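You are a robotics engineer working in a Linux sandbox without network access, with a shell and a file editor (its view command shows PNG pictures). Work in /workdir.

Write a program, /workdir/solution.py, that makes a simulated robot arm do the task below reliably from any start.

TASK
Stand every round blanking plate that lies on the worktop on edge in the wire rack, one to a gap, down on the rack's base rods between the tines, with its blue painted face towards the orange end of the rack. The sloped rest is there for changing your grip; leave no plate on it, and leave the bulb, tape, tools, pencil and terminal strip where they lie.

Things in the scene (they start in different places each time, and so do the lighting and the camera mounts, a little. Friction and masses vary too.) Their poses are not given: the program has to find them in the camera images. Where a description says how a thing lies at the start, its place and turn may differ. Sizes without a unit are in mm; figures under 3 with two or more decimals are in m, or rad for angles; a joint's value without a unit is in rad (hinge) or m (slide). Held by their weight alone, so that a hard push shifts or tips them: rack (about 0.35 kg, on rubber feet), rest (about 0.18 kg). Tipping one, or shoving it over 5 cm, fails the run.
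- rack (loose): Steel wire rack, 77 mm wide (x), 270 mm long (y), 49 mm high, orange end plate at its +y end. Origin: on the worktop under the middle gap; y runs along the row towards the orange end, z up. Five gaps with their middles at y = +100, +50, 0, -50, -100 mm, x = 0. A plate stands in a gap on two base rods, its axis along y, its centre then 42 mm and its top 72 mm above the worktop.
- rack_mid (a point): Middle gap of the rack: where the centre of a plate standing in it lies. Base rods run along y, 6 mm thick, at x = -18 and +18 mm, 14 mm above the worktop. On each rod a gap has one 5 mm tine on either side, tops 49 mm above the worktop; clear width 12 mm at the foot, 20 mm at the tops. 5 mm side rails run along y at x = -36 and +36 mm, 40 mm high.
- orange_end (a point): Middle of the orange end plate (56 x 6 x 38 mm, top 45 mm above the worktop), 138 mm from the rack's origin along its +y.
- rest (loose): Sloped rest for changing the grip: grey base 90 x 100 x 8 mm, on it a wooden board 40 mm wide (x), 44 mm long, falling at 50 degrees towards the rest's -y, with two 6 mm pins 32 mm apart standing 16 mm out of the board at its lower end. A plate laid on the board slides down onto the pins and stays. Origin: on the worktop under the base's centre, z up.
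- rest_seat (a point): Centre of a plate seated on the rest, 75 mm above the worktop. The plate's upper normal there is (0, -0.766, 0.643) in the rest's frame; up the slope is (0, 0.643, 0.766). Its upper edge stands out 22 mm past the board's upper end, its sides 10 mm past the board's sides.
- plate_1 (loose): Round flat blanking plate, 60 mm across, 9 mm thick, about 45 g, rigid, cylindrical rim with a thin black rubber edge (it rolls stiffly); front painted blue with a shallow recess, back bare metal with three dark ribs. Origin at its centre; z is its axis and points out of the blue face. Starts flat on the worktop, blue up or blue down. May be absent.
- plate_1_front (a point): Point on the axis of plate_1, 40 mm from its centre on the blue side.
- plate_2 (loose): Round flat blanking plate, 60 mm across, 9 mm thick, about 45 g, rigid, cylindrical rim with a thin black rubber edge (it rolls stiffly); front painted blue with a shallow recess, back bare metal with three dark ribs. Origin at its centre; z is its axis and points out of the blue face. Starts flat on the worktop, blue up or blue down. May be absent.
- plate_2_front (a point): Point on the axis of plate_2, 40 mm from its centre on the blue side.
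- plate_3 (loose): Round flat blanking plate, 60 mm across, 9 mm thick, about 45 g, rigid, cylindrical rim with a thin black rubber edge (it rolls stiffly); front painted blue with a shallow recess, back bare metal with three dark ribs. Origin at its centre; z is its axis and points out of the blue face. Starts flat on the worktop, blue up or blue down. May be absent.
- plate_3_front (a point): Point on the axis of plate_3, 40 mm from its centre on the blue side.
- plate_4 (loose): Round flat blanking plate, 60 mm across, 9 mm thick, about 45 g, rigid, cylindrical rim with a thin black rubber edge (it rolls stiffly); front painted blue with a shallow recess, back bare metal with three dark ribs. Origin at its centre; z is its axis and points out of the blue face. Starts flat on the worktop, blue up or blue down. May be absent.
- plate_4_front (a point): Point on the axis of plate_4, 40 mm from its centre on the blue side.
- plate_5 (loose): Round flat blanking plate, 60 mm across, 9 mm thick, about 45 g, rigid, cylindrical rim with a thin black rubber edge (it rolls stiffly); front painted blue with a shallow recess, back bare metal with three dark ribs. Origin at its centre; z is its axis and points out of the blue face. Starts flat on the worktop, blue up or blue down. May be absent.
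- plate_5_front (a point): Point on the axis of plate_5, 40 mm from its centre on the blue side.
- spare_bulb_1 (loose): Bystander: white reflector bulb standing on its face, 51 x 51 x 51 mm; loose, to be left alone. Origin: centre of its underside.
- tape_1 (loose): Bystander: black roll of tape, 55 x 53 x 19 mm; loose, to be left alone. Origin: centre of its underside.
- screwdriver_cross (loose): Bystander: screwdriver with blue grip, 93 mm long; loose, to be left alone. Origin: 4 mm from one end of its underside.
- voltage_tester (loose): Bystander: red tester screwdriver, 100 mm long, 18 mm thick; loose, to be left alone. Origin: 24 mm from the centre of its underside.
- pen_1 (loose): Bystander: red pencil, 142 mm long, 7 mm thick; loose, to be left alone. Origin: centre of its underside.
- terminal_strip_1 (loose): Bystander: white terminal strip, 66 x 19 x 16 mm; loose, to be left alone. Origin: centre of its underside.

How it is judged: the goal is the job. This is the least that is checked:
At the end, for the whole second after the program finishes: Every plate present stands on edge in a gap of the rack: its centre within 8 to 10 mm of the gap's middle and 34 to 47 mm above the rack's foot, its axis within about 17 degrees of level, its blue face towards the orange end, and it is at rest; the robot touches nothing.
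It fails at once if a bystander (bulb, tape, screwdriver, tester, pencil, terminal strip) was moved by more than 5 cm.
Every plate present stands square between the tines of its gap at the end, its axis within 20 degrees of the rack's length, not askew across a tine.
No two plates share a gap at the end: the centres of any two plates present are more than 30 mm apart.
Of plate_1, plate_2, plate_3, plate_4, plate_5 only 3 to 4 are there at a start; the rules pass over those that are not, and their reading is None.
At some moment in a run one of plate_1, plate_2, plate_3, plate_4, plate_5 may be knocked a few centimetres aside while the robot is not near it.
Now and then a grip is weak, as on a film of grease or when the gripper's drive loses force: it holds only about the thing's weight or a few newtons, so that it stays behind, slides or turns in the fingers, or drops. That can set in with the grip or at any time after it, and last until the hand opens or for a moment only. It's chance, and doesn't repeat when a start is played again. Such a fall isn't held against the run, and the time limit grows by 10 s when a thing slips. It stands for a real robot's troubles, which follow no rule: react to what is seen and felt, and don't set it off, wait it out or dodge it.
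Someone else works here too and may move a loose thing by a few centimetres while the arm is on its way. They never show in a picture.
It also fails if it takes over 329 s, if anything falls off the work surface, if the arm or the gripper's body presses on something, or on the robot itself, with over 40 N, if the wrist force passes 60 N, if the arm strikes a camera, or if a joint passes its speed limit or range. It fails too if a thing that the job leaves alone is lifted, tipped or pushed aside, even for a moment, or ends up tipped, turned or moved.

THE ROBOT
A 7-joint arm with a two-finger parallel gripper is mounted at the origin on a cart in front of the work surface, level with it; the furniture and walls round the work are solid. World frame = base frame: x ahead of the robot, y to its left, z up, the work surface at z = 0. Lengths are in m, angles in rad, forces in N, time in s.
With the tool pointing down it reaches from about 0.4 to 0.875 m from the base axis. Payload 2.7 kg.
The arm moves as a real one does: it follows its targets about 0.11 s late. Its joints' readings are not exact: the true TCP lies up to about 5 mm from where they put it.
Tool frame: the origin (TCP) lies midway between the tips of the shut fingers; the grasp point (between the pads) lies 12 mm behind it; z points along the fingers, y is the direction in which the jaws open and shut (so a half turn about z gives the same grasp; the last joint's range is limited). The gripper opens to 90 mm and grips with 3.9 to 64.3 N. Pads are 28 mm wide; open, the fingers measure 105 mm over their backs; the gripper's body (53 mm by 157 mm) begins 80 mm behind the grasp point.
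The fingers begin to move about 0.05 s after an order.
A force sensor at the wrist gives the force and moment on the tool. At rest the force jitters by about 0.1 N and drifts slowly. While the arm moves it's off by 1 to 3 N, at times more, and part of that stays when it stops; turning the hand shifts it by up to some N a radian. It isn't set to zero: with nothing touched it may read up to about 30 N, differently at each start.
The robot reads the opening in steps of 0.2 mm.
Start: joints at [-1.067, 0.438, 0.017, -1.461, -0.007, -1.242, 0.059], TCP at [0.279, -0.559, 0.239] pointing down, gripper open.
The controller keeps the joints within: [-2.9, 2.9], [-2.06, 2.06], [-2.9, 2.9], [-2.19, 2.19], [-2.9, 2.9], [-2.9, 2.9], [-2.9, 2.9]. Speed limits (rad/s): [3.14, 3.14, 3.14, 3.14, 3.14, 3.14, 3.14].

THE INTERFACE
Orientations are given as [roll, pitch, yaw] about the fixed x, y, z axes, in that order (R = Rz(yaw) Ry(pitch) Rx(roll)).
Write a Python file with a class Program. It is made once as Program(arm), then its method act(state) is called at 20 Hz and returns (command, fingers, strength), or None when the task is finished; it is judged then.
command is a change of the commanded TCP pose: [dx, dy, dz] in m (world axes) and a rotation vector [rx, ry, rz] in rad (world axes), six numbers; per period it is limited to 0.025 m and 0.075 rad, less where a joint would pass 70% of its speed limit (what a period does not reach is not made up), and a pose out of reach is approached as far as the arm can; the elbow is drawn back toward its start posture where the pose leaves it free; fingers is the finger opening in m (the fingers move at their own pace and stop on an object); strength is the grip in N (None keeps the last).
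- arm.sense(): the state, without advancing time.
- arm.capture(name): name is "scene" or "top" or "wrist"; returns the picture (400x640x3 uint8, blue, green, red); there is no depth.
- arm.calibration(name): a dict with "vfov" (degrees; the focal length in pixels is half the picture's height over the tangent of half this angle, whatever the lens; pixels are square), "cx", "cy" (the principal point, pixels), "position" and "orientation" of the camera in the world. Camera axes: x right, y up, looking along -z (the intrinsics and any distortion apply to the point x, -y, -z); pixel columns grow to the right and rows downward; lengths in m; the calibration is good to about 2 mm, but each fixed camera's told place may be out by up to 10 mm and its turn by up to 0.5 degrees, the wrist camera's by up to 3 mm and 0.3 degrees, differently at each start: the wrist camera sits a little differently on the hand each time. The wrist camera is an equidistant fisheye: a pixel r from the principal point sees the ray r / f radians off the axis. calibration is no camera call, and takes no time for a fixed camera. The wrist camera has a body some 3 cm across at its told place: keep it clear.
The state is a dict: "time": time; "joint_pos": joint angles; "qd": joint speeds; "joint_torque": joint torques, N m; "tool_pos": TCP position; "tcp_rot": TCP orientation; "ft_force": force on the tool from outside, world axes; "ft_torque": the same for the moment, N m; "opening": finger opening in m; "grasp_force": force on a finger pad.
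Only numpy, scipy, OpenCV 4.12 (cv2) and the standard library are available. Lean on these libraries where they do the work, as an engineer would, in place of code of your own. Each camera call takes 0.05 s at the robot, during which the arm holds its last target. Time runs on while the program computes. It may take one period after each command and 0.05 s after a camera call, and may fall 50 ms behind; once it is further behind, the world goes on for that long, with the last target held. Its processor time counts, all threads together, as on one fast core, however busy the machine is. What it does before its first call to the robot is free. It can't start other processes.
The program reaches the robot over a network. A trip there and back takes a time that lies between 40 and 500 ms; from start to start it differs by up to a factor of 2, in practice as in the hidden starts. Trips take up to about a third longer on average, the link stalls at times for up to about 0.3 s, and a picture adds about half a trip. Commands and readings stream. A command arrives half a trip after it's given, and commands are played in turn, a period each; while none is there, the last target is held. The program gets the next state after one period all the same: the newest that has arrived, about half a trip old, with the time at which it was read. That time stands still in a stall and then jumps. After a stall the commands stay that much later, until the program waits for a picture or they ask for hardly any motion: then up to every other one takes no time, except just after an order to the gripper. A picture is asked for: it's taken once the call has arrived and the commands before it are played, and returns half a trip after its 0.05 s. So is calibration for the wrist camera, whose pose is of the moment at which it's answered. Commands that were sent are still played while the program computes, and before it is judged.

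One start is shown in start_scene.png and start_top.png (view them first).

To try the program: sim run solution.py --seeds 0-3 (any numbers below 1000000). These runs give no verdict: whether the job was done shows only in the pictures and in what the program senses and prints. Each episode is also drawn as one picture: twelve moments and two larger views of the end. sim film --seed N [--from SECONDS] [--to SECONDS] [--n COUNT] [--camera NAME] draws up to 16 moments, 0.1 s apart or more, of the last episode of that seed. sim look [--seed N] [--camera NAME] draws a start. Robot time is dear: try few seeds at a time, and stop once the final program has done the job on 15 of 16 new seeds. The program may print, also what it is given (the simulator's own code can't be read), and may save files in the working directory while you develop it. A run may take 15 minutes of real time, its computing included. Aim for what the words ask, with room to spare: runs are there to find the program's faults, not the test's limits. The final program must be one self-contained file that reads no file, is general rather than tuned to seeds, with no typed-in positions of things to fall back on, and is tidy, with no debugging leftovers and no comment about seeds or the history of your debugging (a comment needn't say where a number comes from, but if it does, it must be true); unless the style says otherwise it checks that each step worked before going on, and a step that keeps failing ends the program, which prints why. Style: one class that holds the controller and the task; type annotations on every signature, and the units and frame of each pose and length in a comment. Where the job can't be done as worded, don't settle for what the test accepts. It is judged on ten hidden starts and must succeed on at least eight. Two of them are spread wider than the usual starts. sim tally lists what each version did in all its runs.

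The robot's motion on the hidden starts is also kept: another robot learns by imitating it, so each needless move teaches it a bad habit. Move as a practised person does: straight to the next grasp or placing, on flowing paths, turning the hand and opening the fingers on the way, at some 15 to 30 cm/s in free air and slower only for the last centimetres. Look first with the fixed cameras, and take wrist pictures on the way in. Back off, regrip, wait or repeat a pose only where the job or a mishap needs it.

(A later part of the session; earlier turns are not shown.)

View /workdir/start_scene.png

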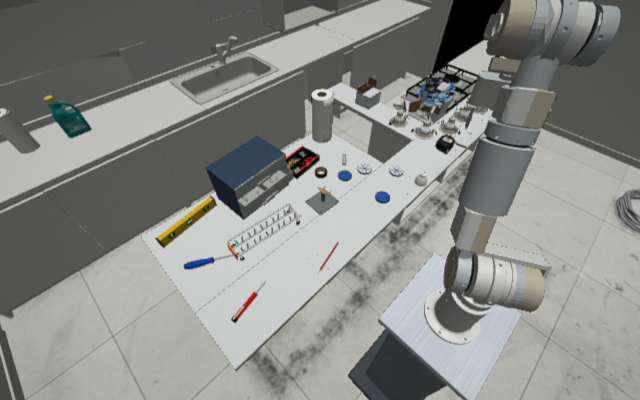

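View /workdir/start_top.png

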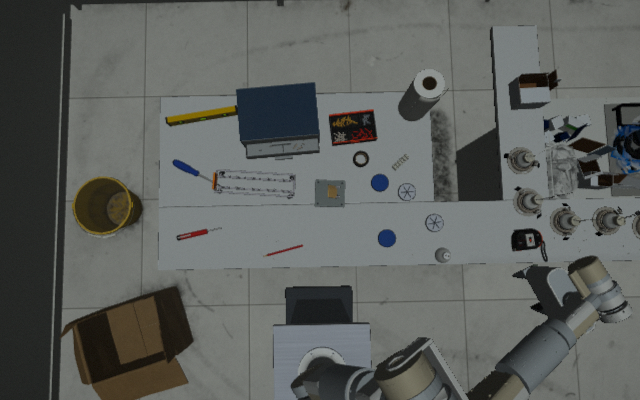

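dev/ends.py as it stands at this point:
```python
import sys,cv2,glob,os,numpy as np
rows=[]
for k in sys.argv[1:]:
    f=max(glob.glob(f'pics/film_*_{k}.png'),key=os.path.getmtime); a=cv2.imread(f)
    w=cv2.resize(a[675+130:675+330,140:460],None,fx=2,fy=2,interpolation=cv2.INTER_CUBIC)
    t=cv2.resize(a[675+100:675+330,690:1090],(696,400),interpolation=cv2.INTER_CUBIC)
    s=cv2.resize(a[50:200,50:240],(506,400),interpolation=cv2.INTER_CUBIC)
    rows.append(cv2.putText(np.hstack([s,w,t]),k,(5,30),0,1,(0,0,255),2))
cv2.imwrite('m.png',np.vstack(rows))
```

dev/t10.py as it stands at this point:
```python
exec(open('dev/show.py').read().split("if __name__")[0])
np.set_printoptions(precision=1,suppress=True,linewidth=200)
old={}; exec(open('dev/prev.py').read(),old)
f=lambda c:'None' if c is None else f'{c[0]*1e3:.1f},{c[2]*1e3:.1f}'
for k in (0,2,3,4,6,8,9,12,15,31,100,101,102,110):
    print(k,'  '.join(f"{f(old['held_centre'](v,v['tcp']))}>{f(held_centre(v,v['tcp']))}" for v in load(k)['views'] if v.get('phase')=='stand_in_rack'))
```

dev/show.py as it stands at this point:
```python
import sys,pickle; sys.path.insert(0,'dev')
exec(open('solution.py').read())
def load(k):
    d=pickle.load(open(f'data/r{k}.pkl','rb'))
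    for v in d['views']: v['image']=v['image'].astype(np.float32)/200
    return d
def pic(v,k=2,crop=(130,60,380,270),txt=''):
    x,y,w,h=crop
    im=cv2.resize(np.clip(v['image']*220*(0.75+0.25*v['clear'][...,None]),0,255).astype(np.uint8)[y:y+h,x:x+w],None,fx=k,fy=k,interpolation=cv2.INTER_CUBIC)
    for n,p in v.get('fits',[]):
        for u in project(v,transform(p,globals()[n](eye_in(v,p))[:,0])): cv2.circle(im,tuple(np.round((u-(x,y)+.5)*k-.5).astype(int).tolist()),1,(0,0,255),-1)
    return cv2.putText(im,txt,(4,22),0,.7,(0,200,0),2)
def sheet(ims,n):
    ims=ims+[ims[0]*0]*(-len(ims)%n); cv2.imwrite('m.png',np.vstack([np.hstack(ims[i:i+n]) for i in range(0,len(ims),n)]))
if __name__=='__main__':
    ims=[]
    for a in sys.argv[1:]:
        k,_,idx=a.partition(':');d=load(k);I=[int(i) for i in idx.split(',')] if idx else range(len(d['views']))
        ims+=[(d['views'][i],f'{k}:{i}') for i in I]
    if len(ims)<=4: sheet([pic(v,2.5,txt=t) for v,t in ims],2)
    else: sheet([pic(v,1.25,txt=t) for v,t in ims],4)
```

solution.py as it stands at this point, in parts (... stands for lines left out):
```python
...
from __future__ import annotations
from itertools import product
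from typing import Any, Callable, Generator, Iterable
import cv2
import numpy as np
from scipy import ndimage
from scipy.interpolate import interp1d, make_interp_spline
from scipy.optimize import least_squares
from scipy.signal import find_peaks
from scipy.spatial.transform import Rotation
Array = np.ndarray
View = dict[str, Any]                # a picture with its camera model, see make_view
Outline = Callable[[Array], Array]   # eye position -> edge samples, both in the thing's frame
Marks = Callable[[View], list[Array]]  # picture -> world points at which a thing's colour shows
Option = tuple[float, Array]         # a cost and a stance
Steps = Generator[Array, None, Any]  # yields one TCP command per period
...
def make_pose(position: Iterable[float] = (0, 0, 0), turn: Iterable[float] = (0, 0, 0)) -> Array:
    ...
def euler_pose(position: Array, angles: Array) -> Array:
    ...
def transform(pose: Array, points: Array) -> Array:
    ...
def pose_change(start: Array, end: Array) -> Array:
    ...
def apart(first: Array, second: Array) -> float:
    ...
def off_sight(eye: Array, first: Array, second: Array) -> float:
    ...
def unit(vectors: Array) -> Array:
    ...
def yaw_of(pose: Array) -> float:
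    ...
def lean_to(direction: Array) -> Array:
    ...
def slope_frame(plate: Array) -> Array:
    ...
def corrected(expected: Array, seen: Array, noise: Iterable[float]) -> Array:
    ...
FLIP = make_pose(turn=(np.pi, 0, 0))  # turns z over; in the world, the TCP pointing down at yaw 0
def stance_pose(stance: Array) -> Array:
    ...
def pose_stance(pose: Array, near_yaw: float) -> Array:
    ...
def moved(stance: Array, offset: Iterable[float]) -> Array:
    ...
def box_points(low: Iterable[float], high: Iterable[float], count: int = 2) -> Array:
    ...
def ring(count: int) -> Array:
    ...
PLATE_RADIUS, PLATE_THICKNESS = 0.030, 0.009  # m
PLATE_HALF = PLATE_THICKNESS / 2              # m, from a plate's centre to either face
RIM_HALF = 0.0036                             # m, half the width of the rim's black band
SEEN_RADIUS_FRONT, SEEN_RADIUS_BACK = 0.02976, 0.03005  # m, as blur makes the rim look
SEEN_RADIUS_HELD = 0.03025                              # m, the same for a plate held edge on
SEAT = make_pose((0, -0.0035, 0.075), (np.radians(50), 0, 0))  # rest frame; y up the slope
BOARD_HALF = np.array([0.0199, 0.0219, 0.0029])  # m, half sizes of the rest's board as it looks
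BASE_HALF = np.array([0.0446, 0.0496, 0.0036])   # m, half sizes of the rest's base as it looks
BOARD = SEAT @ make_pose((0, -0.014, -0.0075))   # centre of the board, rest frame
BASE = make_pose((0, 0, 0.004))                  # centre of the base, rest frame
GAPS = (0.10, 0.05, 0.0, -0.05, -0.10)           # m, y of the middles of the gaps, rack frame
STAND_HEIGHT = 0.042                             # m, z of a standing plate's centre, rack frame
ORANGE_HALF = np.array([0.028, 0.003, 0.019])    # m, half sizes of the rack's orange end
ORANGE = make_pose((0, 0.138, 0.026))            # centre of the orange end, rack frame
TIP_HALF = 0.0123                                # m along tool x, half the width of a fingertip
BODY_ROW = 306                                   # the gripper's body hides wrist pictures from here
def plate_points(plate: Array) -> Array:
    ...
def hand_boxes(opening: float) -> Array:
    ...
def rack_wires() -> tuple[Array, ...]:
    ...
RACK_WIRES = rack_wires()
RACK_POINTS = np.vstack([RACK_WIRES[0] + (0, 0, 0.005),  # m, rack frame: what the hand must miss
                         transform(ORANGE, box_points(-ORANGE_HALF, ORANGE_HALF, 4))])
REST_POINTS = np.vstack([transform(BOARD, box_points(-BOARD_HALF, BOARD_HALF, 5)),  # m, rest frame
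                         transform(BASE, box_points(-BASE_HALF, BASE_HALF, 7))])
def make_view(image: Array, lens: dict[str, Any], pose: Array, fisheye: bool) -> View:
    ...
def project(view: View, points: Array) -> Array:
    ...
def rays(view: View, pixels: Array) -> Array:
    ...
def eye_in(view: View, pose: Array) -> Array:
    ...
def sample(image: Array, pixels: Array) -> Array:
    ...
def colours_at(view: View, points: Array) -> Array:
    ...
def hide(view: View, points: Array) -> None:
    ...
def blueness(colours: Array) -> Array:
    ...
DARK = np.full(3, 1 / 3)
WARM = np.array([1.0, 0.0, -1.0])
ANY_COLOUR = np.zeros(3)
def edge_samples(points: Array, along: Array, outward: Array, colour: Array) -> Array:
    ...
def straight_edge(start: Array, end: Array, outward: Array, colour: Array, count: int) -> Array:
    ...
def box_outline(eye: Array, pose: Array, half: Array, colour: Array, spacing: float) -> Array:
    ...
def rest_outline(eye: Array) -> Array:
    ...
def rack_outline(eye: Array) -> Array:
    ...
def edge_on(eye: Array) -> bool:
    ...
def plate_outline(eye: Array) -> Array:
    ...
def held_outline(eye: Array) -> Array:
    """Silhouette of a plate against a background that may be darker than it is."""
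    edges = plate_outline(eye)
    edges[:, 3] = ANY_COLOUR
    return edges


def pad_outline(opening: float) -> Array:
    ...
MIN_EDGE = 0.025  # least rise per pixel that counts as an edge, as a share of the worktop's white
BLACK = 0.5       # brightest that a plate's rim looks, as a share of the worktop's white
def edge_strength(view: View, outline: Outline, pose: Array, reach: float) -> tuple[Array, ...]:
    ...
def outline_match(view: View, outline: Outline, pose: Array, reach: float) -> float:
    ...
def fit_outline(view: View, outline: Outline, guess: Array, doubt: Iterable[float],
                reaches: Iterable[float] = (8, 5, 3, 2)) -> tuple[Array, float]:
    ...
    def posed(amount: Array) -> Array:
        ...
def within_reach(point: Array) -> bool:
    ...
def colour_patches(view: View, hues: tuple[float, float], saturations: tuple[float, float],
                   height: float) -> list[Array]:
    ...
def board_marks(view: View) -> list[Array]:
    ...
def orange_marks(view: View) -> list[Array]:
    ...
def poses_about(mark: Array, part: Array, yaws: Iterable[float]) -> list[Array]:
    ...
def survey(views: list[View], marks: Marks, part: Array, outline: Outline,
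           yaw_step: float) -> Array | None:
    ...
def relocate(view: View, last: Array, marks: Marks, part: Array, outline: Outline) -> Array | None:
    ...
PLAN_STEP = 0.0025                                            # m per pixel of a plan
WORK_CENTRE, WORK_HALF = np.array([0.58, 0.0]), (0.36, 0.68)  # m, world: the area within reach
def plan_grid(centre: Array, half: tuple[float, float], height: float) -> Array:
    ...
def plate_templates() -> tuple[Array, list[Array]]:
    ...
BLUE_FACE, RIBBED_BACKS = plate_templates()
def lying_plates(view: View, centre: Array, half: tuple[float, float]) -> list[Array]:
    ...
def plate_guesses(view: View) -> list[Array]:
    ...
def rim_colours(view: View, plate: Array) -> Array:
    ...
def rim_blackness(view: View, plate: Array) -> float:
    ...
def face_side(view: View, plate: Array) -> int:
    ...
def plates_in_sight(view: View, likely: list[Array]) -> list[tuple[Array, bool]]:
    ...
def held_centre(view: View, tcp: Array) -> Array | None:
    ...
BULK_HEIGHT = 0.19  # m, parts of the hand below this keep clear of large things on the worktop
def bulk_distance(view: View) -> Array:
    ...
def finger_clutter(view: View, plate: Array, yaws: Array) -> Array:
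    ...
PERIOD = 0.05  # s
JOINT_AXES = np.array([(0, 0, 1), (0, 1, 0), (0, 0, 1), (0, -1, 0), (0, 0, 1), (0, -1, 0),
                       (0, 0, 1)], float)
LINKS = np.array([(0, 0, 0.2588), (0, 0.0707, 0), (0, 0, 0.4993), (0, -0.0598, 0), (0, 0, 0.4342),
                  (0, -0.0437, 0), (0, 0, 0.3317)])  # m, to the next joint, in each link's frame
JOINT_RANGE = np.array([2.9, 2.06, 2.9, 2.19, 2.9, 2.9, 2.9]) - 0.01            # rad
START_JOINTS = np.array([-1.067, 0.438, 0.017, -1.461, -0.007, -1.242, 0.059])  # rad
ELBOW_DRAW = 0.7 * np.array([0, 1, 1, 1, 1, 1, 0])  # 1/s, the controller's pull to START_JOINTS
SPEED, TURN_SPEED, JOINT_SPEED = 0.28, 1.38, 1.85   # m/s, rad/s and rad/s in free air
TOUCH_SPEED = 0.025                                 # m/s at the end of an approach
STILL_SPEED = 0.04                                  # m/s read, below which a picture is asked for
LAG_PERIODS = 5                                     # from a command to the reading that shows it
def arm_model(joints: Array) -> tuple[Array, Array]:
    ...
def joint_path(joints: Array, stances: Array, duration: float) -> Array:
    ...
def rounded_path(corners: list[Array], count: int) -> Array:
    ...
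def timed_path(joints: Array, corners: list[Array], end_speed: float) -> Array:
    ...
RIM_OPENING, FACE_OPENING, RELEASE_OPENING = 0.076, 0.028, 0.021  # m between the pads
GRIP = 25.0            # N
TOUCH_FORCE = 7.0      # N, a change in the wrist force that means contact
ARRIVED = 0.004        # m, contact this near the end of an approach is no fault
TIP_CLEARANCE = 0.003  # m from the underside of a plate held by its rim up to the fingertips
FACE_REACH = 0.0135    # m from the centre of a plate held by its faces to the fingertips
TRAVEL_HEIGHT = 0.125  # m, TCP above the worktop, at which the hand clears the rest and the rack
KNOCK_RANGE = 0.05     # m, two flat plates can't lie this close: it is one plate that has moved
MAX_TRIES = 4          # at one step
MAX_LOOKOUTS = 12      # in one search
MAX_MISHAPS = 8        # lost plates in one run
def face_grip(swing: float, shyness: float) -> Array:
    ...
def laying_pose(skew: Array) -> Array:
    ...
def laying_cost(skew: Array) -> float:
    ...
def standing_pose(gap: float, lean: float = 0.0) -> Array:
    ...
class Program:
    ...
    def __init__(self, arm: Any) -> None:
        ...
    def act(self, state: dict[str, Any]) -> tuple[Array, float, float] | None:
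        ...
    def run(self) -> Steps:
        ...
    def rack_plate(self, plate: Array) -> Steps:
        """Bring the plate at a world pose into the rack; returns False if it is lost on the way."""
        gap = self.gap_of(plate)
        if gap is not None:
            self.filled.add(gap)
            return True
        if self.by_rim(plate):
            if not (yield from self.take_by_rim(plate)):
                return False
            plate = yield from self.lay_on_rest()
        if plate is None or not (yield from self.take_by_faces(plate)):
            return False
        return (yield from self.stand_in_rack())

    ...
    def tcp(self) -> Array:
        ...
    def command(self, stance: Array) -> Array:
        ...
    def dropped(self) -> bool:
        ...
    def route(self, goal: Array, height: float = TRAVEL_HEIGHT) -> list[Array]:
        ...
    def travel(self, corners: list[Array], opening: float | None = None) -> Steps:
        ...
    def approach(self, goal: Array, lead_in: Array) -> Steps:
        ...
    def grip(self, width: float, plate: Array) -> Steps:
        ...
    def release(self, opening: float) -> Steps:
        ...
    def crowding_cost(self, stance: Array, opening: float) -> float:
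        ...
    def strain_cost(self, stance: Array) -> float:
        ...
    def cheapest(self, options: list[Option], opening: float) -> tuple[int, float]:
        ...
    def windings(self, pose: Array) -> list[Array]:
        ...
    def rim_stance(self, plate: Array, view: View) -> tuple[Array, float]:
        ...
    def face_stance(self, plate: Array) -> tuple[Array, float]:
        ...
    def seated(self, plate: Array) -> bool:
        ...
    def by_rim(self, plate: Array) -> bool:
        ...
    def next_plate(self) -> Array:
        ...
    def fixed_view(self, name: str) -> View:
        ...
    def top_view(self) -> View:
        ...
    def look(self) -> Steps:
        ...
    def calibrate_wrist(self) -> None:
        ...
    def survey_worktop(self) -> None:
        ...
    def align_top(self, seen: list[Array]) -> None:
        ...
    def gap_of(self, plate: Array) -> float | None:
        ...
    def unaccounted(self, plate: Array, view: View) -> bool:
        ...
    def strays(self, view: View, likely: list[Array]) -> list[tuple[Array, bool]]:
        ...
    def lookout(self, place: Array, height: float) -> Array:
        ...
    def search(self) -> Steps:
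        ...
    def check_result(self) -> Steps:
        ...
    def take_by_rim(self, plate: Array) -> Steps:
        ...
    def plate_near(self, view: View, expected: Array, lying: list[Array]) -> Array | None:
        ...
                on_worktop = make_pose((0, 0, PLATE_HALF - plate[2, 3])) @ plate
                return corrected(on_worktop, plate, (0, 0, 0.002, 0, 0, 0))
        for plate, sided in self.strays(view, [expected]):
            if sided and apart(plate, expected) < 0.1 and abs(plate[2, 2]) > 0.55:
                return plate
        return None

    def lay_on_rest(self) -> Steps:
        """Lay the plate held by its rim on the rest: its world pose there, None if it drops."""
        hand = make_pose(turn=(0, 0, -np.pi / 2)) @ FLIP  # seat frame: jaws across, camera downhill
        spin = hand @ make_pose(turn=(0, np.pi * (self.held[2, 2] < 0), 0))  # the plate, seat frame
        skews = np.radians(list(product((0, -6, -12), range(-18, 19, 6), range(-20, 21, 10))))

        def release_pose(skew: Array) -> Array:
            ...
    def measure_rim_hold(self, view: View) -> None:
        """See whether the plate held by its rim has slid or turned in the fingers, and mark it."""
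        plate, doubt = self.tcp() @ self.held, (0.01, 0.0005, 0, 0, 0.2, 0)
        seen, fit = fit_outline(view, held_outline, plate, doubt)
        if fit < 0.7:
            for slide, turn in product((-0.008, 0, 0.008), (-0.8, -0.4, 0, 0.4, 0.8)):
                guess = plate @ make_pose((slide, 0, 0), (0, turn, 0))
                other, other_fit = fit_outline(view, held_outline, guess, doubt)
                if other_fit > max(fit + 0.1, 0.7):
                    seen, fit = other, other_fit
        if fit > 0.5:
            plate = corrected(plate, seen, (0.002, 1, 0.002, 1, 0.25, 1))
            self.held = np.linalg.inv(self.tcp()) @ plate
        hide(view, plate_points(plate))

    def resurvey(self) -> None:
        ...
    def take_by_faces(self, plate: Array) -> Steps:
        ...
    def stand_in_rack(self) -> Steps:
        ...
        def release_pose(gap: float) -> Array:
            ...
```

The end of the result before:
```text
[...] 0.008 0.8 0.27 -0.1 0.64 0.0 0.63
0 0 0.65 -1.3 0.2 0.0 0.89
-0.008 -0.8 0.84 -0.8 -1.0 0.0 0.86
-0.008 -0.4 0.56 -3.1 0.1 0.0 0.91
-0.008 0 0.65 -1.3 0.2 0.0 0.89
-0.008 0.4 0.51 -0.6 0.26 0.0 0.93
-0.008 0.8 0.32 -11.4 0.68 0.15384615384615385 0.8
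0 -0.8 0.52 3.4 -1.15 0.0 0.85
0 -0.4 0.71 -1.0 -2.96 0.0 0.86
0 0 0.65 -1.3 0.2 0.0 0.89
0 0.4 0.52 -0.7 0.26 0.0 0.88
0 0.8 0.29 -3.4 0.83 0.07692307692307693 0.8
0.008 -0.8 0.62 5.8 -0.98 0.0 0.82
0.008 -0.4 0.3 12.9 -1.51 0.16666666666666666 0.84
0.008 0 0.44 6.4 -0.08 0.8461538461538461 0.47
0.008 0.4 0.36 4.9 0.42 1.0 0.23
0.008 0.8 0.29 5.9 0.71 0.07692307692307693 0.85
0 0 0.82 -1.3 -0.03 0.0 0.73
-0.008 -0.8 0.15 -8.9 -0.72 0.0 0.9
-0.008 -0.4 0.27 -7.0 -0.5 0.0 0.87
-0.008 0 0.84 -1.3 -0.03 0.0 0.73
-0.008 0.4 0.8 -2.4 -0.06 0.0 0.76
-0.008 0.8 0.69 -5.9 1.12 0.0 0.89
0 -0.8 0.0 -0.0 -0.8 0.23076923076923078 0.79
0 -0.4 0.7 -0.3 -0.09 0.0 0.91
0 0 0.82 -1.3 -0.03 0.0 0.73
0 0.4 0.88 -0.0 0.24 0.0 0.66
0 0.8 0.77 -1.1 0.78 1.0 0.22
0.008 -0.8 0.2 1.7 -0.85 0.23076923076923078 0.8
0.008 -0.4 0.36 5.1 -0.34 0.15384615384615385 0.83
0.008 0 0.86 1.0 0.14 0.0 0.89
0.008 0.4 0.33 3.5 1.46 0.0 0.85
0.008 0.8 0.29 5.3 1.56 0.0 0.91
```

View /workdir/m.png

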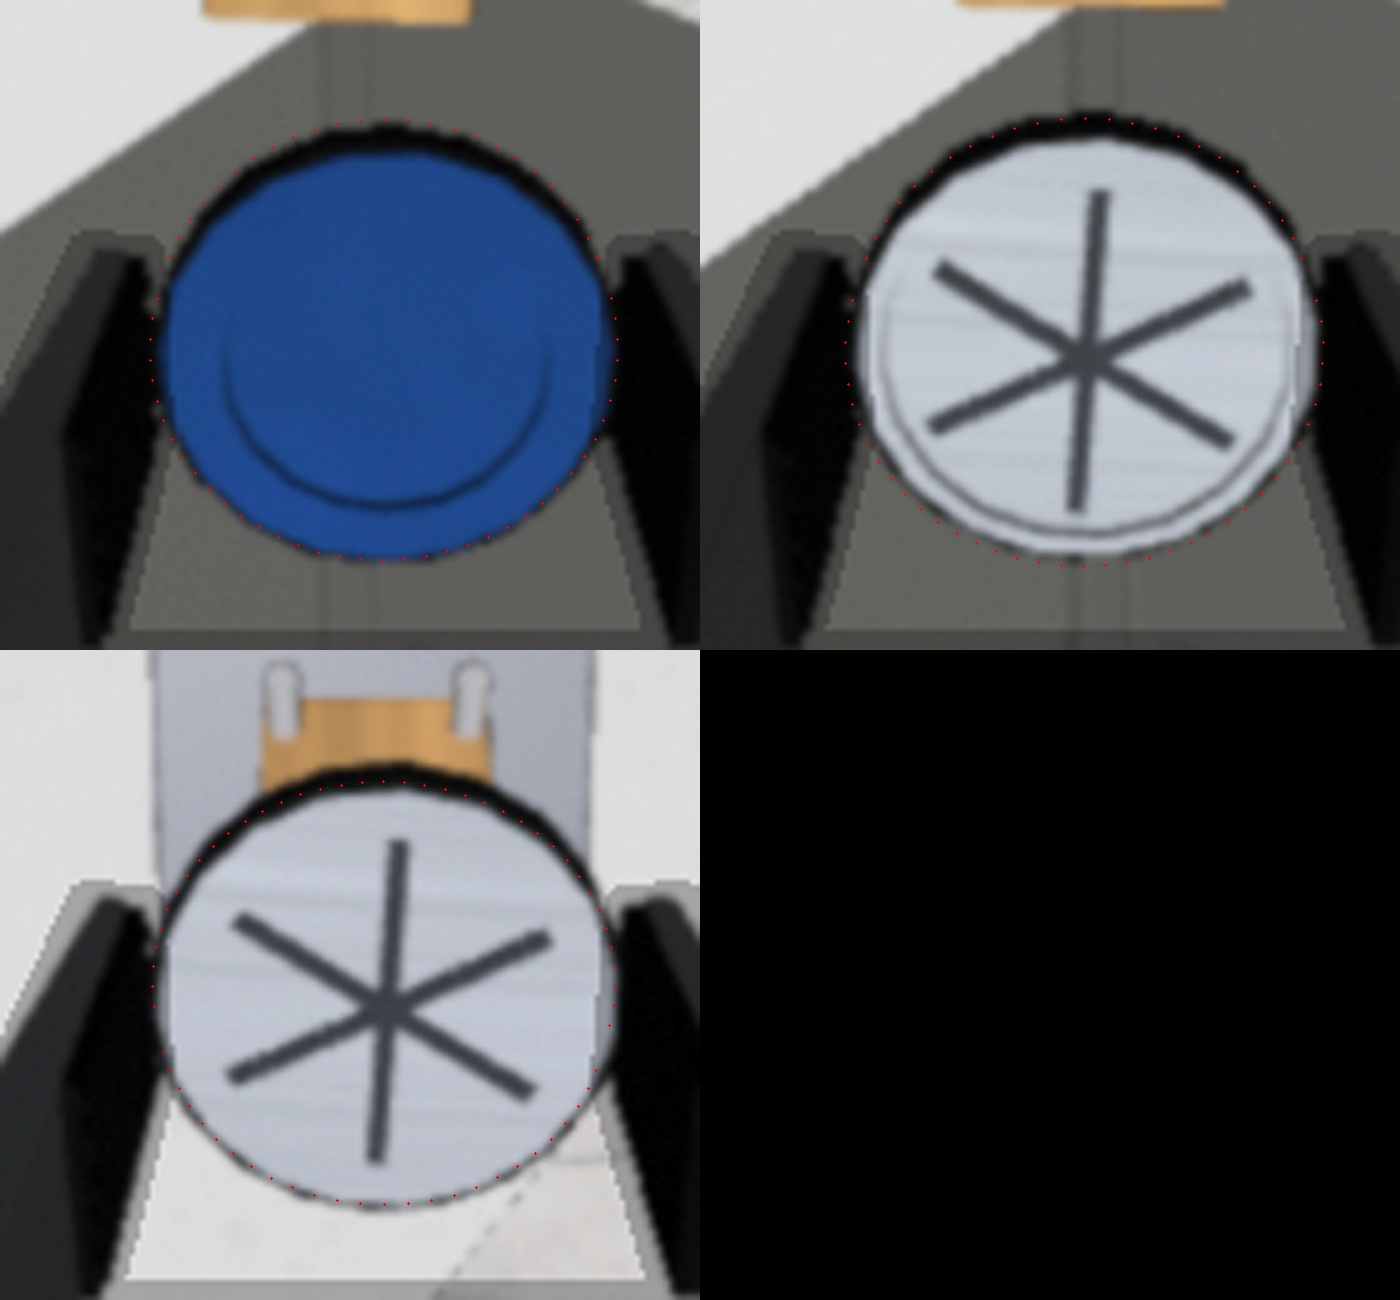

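```bash
cd /workdir && cp solution.py dev/prev.py; python3 - <<'E'
s=open('solution.py').read()
def rep(a,b):
    global s
    assert s.count(a)==1,a
    s=s.replace(a,b)
rep('''    """Silhouette of a plate against a background that may be darker than it is."""
    edges = plate_outline(eye)
    edges[:, 3] = ANY_COLOUR
''','''    """Silhouette of a plate against a background that may be darker than its face."""
    edges = plate_outline(eye)
    edges[edges[:, 0, 2] * eye[2] > 0, 3] = ANY_COLOUR
''')
a=s.index("        plate, doubt = self.tcp() @ self.held, (0.01"); b=s.index("        hide(view, plate_points(plate))\n\n    def resurvey")
s=s[:a]+'''        plate = self.tcp() @ self.held
        for turn, slide in product((0, -0.4, 0.4, -0.8, 0.8), (0, -0.008, 0.008)):
            guess = plate @ make_pose((slide, 0, 0), (0, turn, 0))
            seen, fit = fit_outline(view, held_outline, guess, (0.01, 0.0005, 0, 0, 0.2, 0))
            if fit > (0.75 if turn or slide else 0.55) and rim_blackness(view, seen) > 0.8:
                plate = corrected(plate, seen, (0.002, 1, 0.002, 1, 0.25, 1))
                self.held = np.linalg.inv(self.tcp()) @ plate
                break
'''+s[b:]
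open('solution.py','w').write(s)
E
cat > dev/t12.py <<'E'
exec(open('dev/show.py').read().split("if __name__")[0])
np.set_printoptions(precision=2,suppress=True,linewidth=200)
for k in (0,2,3,4,6,8,9,12,15,31,100,101,102,110,114):
  out=[]
  for v in load(k)['views']:
    if v.get('phase')!='lay_on_rest': continue
    v['clear'][:]=1
    for b in hand_boxes(.059)[:4]: hide(v,transform(v['tcp'],box_points(*b)))
    v['clear'][BODY_ROW:]=0
    blue=blueness(colours_at(v,transform(v['tcp'],.012*ring(8)))).mean()>.15
    held=make_pose((0,0,-.002),(0,np.pi*blue,0)); plate=v['tcp']@held
    p,f=fit_outline(v,held_outline,plate,(0.01,0.0005,0,0,0.2,0)); c=pose_change(held,np.linalg.inv(v['tcp'])@p)
    bad=[]
    for turn,slide in product((0,-.4,.4,-.8,.8),(0,-.008,.008)):
        q,g=fit_outline(v,held_outline,plate@make_pose((slide,0,0),(0,turn,0)),(0.01,0.0005,0,0,0.2,0)); e=pose_change(plate,q)
        if g>.75 and rim_blackness(v,q)>.8 and np.linalg.norm(e[3:])>.25: bad.append(round(float(np.linalg.norm(e[3:])),2))
    out.append(f"{'B' if blue else 'm'} f{f:.2f} k{rim_blackness(v,p):.1f} {c[0]*1e3:.1f} {c[4]:.2f}{bad or ''}")
  print(k,*out,sep=' | ')
E
python3 dev/t12.py
```

```text
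0 | B f0.96 k1.0 -0.7 0.02 | B f0.94 k1.0 1.2 -0.02[0.79] | m f0.88 k1.0 2.0 0.06
2 | B f0.81 k0.8 -0.5 -0.03 | B f0.98 k1.0 -0.0 0.00[0.85] | m f0.85 k1.0 0.6 0.08[0.86] | B f0.96 k1.0 -0.1 0.02 | B f0.98 k1.0 -3.5 -0.01
3 | m f0.75 k1.0 0.1 0.09 | B f0.90 k1.0 -0.5 0.06 | B f0.82 k1.0 1.1 0.08[0.84] | B f0.92 k1.0 1.5 0.05[0.77]
4 | m f0.81 k1.0 1.9 0.09
6 | m f0.77 k1.0 0.5 0.08 | m f0.00 k0.1 0.0 0.00 | m f0.85 k1.0 1.2 0.06 | m f0.81 k1.0 -1.1 0.05 | m f0.13 k0.5 -1.6 0.24 | B f0.98 k1.0 3.3 0.02
8 | B f1.00 k1.0 1.1 0.02[0.83] | B f0.98 k1.0 1.9 0.04[0.82] | B f1.00 k1.0 2.0 -0.03[0.85, 0.74]
9 | m f0.81 k1.0 0.9 0.08 | B f0.85 k1.0 0.1 0.07[0.84] | B f0.92 k1.0 -0.2 0.06[0.83]
12 | B f0.88 k1.0 2.9 0.03 | m f0.83 k1.0 -0.1 0.08 | B f0.94 k1.0 -0.4 0.06 | B f0.89 k1.0 2.1 0.03
15 | m f0.81 k1.0 0.4 0.09 | m f0.77 k1.0 0.8 0.25[0.25, 0.26] | m f0.96 k1.0 -2.2 0.02 | B f1.00 k1.0 -0.0 0.01[0.84] | m f0.87 k1.0 0.9 -0.03
31 | m f0.83 k1.0 0.7 0.08 | B f0.90 k1.0 -1.3 0.04 | m f0.94 k1.0 0.8 0.06[3.07]
100 | B f0.89 k0.8 -0.6 -0.07[0.77] | m f0.88 k1.0 1.7 0.03 | B f0.88 k1.0 -0.0 0.04[0.83] | B f0.90 k1.0 2.1 0.01[0.84, 0.72]
101 | m f0.79 k1.0 0.3 0.09 | B f0.92 k1.0 -2.2 0.02 | B f0.85 k1.0 1.9 0.04 | B f0.96 k1.0 -0.5 -0.02 | B f0.88 k1.0 0.2 0.01
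102 | m f0.81 k1.0 0.2 0.09[3.07, 0.83] | B f0.98 k1.0 -0.8 -0.01[0.81] | B f0.98 k1.0 2.0 0.00[0.75]
110 | B f0.96 k1.0 1.0 0.02 | m f0.81 k1.0 -0.7 0.07[0.87] | B f0.96 k1.0 -0.7 0.02[0.88] | B f0.92 k1.0 0.2 0.03
114 | B f0.88 k1.0 -0.1 0.07 | m f0.90 k1.0 1.3 0.05[3.13] | m f0.98 k1.0 1.0 -0.03
```

```bash
cd /workdir && sed -e 's/bad.append(round(float(np.linalg.norm(e\[3:\])),2))/bad.append((round(float(np.linalg.norm(e[3:])),1),round(g,2),round(float(rim_colours(v,q).max(axis=1).mean()),2)))/' -e "s/k{rim_blackness(v,p):.1f} {c\[0\]\*1e3:.1f} {c\[4\]:.2f}/k{rim_blackness(v,p):.2f} d{rim_colours(v,p).max(axis=1).mean():.2f}/" dev/t12.py > dev/t13.py; python3 dev/t13.py
```

```text
0 | B f0.96 k1.00 d0.14 | B f0.94 k1.00 d0.16[(0.8, 0.8, 0.33)] | m f0.88 k1.00 d0.08
2 | B f0.81 k0.77 d0.31 | B f0.98 k1.00 d0.20[(0.9, 0.78, 0.3)] | m f0.85 k1.00 d0.10[(0.9, 0.81, 0.39)] | B f0.96 k1.00 d0.18 | B f0.98 k1.00 d0.20
3 | m f0.75 k1.00 d0.11 | B f0.90 k1.00 d0.16 | B f0.82 k1.00 d0.13[(0.8, 0.84, 0.33)] | B f0.92 k1.00 d0.16[(0.8, 0.84, 0.32)]
4 | m f0.81 k1.00 d0.22
6 | m f0.77 k1.00 d0.10 | m f0.00 k0.08 d0.63 | m f0.85 k1.00 d0.09 | m f0.81 k1.00 d0.08 | m f0.13 k0.46 d0.63 | B f0.98 k1.00 d0.15
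8 | B f1.00 k1.00 d0.19[(0.8, 0.92, 0.28)] | B f0.98 k1.00 d0.18[(0.8, 0.86, 0.27)] | B f1.00 k1.00 d0.25[(0.8, 0.87, 0.28), (0.7, 0.85, 0.28)]
9 | m f0.81 k1.00 d0.27 | B f0.85 k1.00 d0.28[(0.8, 0.9, 0.39)] | B f0.92 k1.00 d0.29[(0.8, 0.86, 0.39)]
12 | B f0.88 k1.00 d0.19 | m f0.83 k1.00 d0.08 | B f0.94 k1.00 d0.11 | B f0.89 k1.00 d0.17
15 | m f0.81 k1.00 d0.25 | m f0.77 k1.00 d0.20[(0.3, 0.77, 0.2), (0.3, 0.77, 0.2)] | m f0.96 k1.00 d0.25 | B f1.00 k1.00 d0.27[(0.8, 0.88, 0.41)] | m f0.87 k1.00 d0.32
31 | m f0.83 k1.00 d0.08 | B f0.90 k1.00 d0.16 | m f0.94 k1.00 d0.09[(3.1, 0.89, 0.13)]
100 | B f0.89 k0.77 d0.40[(0.8, 0.83, 0.33)] | m f0.88 k1.00 d0.25 | B f0.88 k1.00 d0.27[(0.8, 0.9, 0.31)] | B f0.90 k1.00 d0.29[(0.8, 0.91, 0.33), (0.7, 0.81, 0.31)]
101 | m f0.79 k1.00 d0.09 | B f0.92 k1.00 d0.15 | B f0.85 k1.00 d0.13 | B f0.96 k1.00 d0.16 | B f0.88 k1.00 d0.13
102 | m f0.81 k1.00 d0.11[(3.1, 0.83, 0.16), (0.8, 0.81, 0.37)] | B f0.98 k1.00 d0.21[(0.8, 0.8, 0.32)] | B f0.98 k1.00 d0.21[(0.8, 0.85, 0.31)]
110 | B f0.96 k1.00 d0.17 | m f0.81 k1.00 d0.10[(0.9, 0.78, 0.44)] | B f0.96 k1.00 d0.16[(0.9, 0.84, 0.36)] | B f0.92 k1.00 d0.15
114 | B f0.88 k1.00 d0.07 | m f0.90 k1.00 d0.07[(3.1, 0.98, 0.11)] | m f0.98 k1.00 d0.14
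```

```bash
cd /workdir && python3 - <<'E'
s=open('solution.py').read()
def rep(a,b):
    global s
    assert s.count(a)==1,a
    s=s.replace(a,b)
rep("else 0.55) and rim_blackness(view, seen) > 0.8:","else 0.55) and rim_blackness(view, seen) > 0.5:")
rep('''        """See whether the plate held by its rim has slid or turned in the fingers, and mark it."""
''','''        """See whether the plate held by its rim has slid or turned in the fingers, and mark it.

        Two tilts give the same silhouette, so the least change that fits is taken.
        """
''')
open('solution.py','w').write(s)
E
awk 'length>100{print FNR": "$0}' solution.py; sed -n '/def lay_on_rest/,/def resurvey/p' solution.py; md5sum solution.py; sim run solution.py --seeds 116-119 | grep -v drawn; python3 dev/ends.py 116 117 118 119
```

View /workdir/m.png

```text
    def lay_on_rest(self) -> Steps:
        """Lay the plate held by its rim on the rest: its world pose there, None if it drops."""
        hand = make_pose(turn=(0, 0, -np.pi / 2)) @ FLIP  # seat frame: jaws across, camera downhill
        spin = hand @ make_pose(turn=(0, np.pi * (self.held[2, 2] < 0), 0))  # the plate, seat frame
        skews = np.radians(list(product((0, -6, -12), range(-18, 19, 6), range(-20, 21, 10))))

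        def release_pose(skew: Array) -> Array:
            """World pose of the TCP that lays the plate with a skew (rad), see laying_pose."""
            return self.rest @ laying_pose(skew) @ spin @ np.linalg.inv(self.held)

        for _ in range(MAX_TRIES):
            options = [(laying_cost(skew),
                        pose_stance(release_pose(skew), yaw_of(self.rest) - np.pi / 2))
                       for skew in skews]
            best, _ = self.cheapest(options, RIM_OPENING)
            hover = moved(options[best][1], (0, 0, 0.05))
            yield from self.travel(self.route(hover, TRAVEL_HEIGHT + 0.005))
            if self.dropped():
                return None
            view = yield from self.look()
            self.measure_rim_hold(view)
            rest = relocate(view, self.rest, board_marks, BOARD, rest_outline)
            if rest is None:
                self.resurvey()
                continue
            self.rest = rest
            goal = release_pose(skews[best])
            off = np.abs(pose_change(goal, stance_pose(moved(hover, (0, 0, -0.05)))))
            if off[:3].max() < 0.025 and off[3:].max() < 0.3:
                if (yield from self.approach(goal, self.rest[:3, :3] @ (0, -0.008, 0.035))):
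                    yield from self.release(RIM_OPENING)
                    return self.rest @ SEAT @ spin
        if self.dropped():
            return None
        raise RuntimeError("the plate can't be laid on the rest")

    def measure_rim_hold(self, view: View) -> None:
        """See whether the plate held by its rim has slid or turned in the fingers, and mark it.

        Two tilts give the same silhouette, so the least change that fits is taken.
        """
        plate = self.tcp() @ self.held
        for turn, slide in product((0, -0.4, 0.4, -0.8, 0.8), (0, -0.008, 0.008)):
            guess = plate @ make_pose((slide, 0, 0), (0, turn, 0))
            seen, fit = fit_outline(view, held_outline, guess, (0.01, 0.0005, 0, 0, 0.2, 0))
            if fit > (0.75 if turn or slide else 0.55) and rim_blackness(view, seen) > 0.5:
                plate = corrected(plate, seen, (0.002, 1, 0.002, 1, 0.25, 1))
                self.held = np.linalg.inv(self.tcp()) @ plate
                break
        hide(view, plate_points(plate))

    def resurvey(self) -> None:
353464b3e25e839de940b234f1034503  solution.py
seed 116: ran (54.21 s, 0.53 s of it while the program computed)
  peaks (forces smoothed over 0.04 s; joint_speed as a share of its limit): {'wrist_N': 6.32, 'joint_speed': 0.58}
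  printed:
    3 plates stand in the rack.
seed 117: ran (76.88 s, 1.13 s of it while the program computed)
  peaks (forces smoothed over 0.04 s; joint_speed as a share of its limit): {'wrist_N': 7.38, 'joint_speed': 0.58}; upsets: ['plate_1 was moved 29 mm at 2.2 s', 'plate_1 knocked at 53.1 s']
  printed:
    57.0 s: a plate is not where it should be.
    4 plates stand in the rack.
seed 118: ran (50.61 s, 0.33 s of it while the program computed)
  peaks (forces smoothed over 0.04 s; joint_speed as a share of its limit): {'wrist_N': 3.39, 'joint_speed': 0.59}; upsets: ['rack was moved 15 mm at 13.1 s', 'plate_3 knocked at 33.1 s']
  printed:
    3 plates stand in the rack.
seed 119: ran (57.72 s, 0.26 s of it while the program computed)
  peaks (forces smoothed over 0.04 s; joint_speed as a share of its limit): {'wrist_N': 12.52, 'joint_speed': 0.54}; upsets: ['plate_1 was moved 27 mm at 6.2 s']
  printed:
    19.2 s: a plate is not where it should be.
    40.9 s: a plate is not where it should be.
    3 plates stand in the rack.
4 run
```

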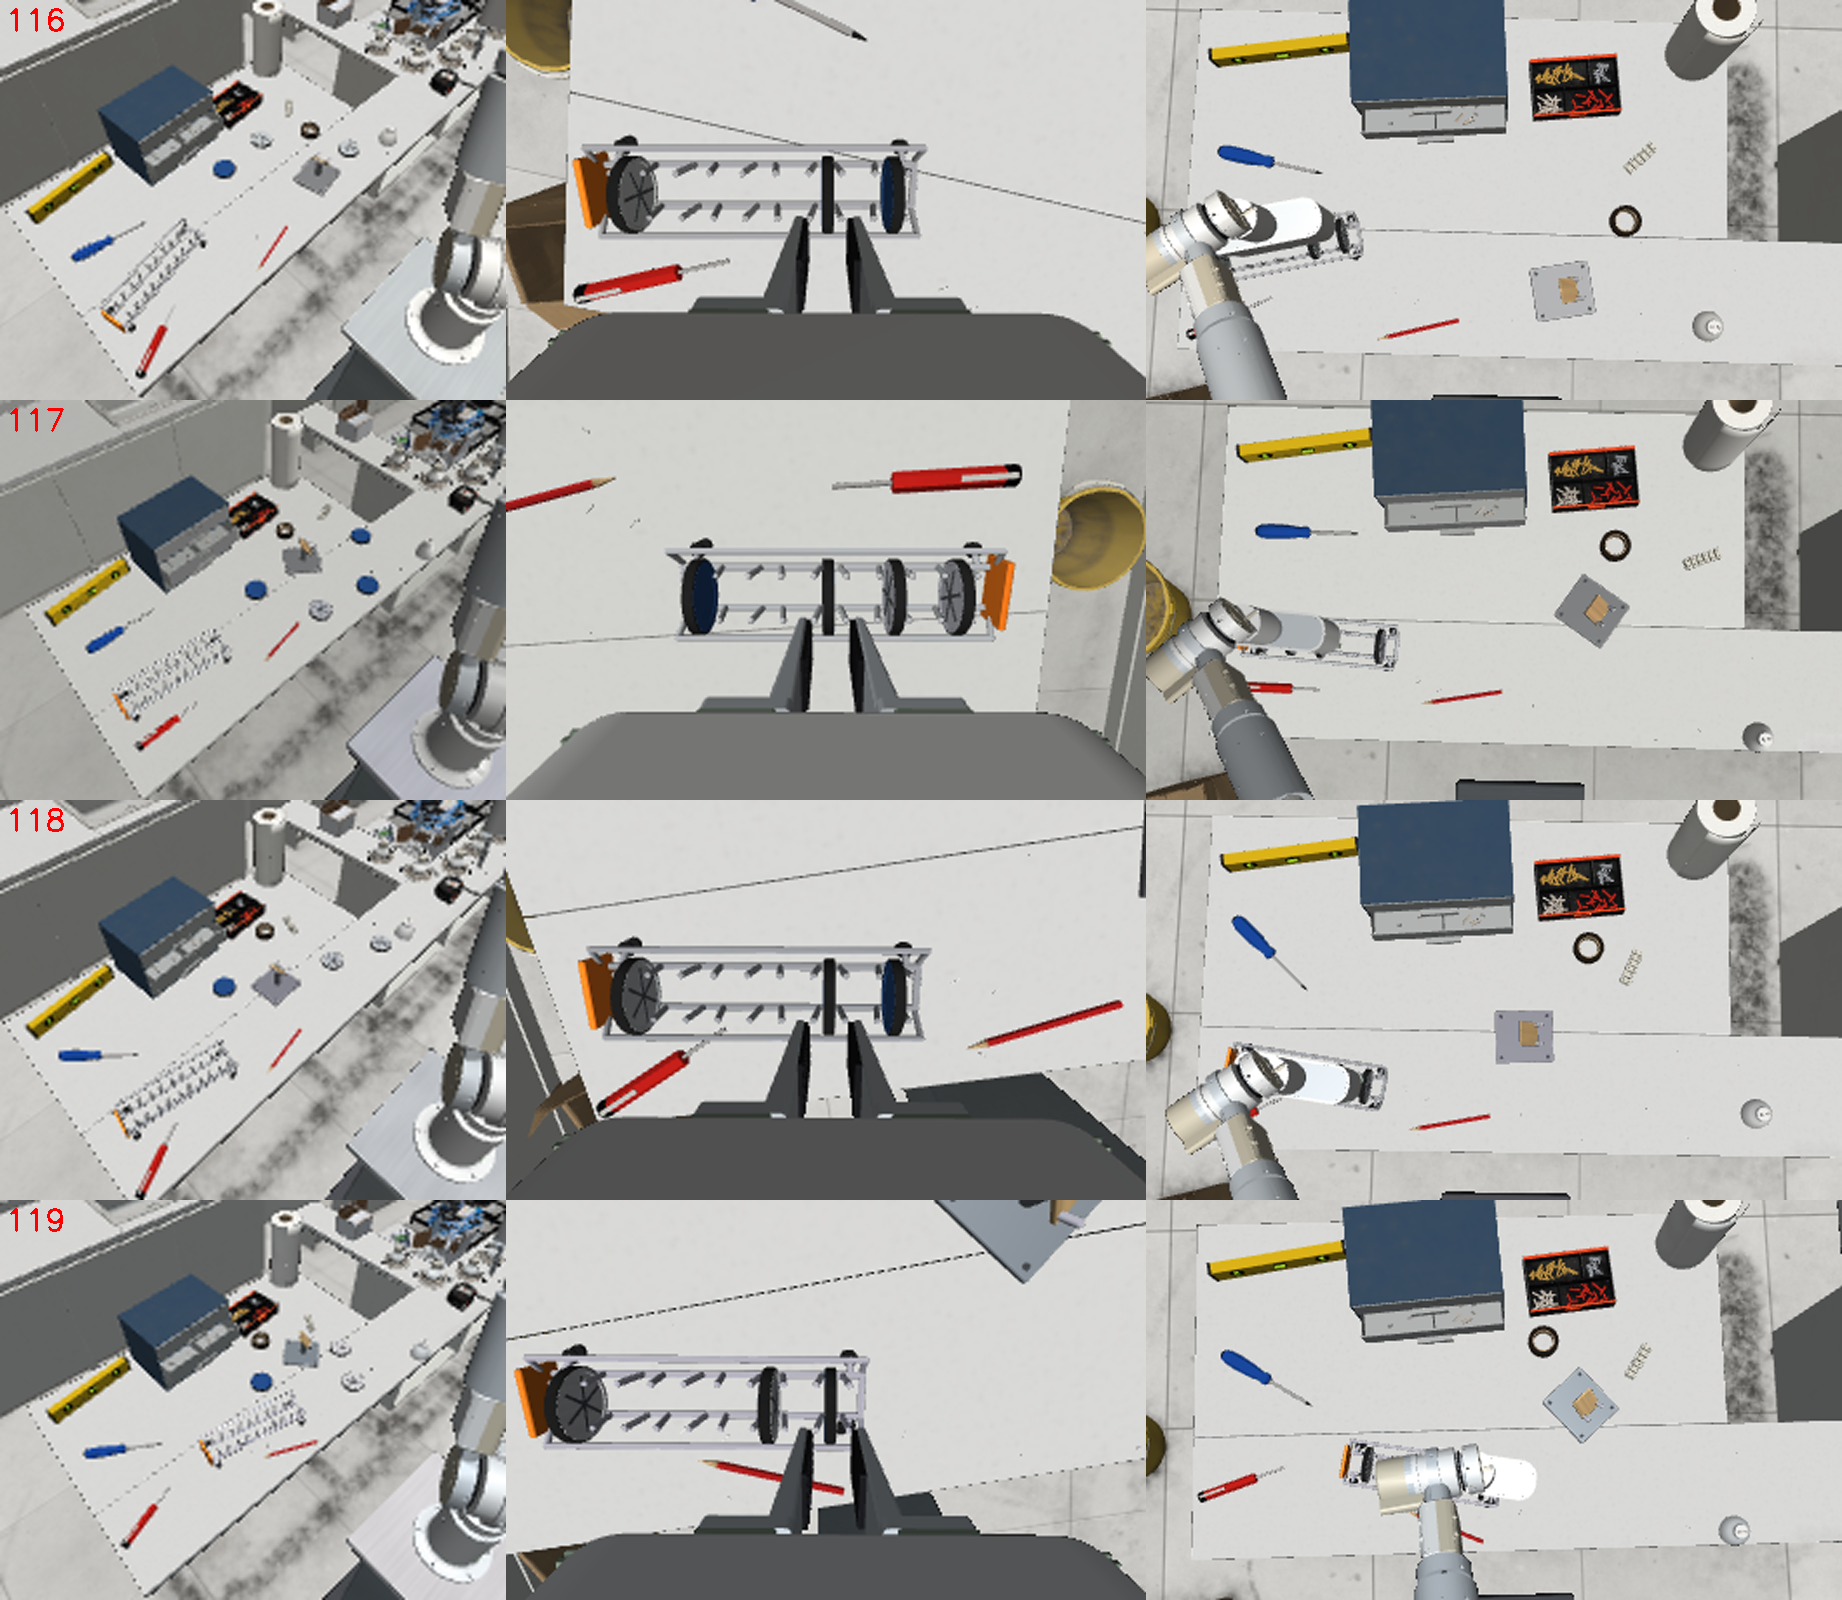

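```bash
cd /workdir && sim film --seed 117 --from 54.5 --to 61.5 --n 8 --camera wrist; sim film --seed 119 --from 17 --to 21 --n 8 --camera wrist; sim film --seed 119 --from 38.5 --to 42.5 --n 8 --camera wrist; python3 -c "
import cv2,glob,os,numpy as np
f=sorted(glob.glob('pics/part*'),key=os.path.getmtime)[-3:]
cv2.imwrite('m.png',np.vstack([cv2.imread(x) for x in f]))"
```

View /workdir/m.png

```text
picture: /workdir/pics/part_8_117.png
picture: /workdir/pics/part_9_119.png
picture: /workdir/pics/part_10_119.png
```

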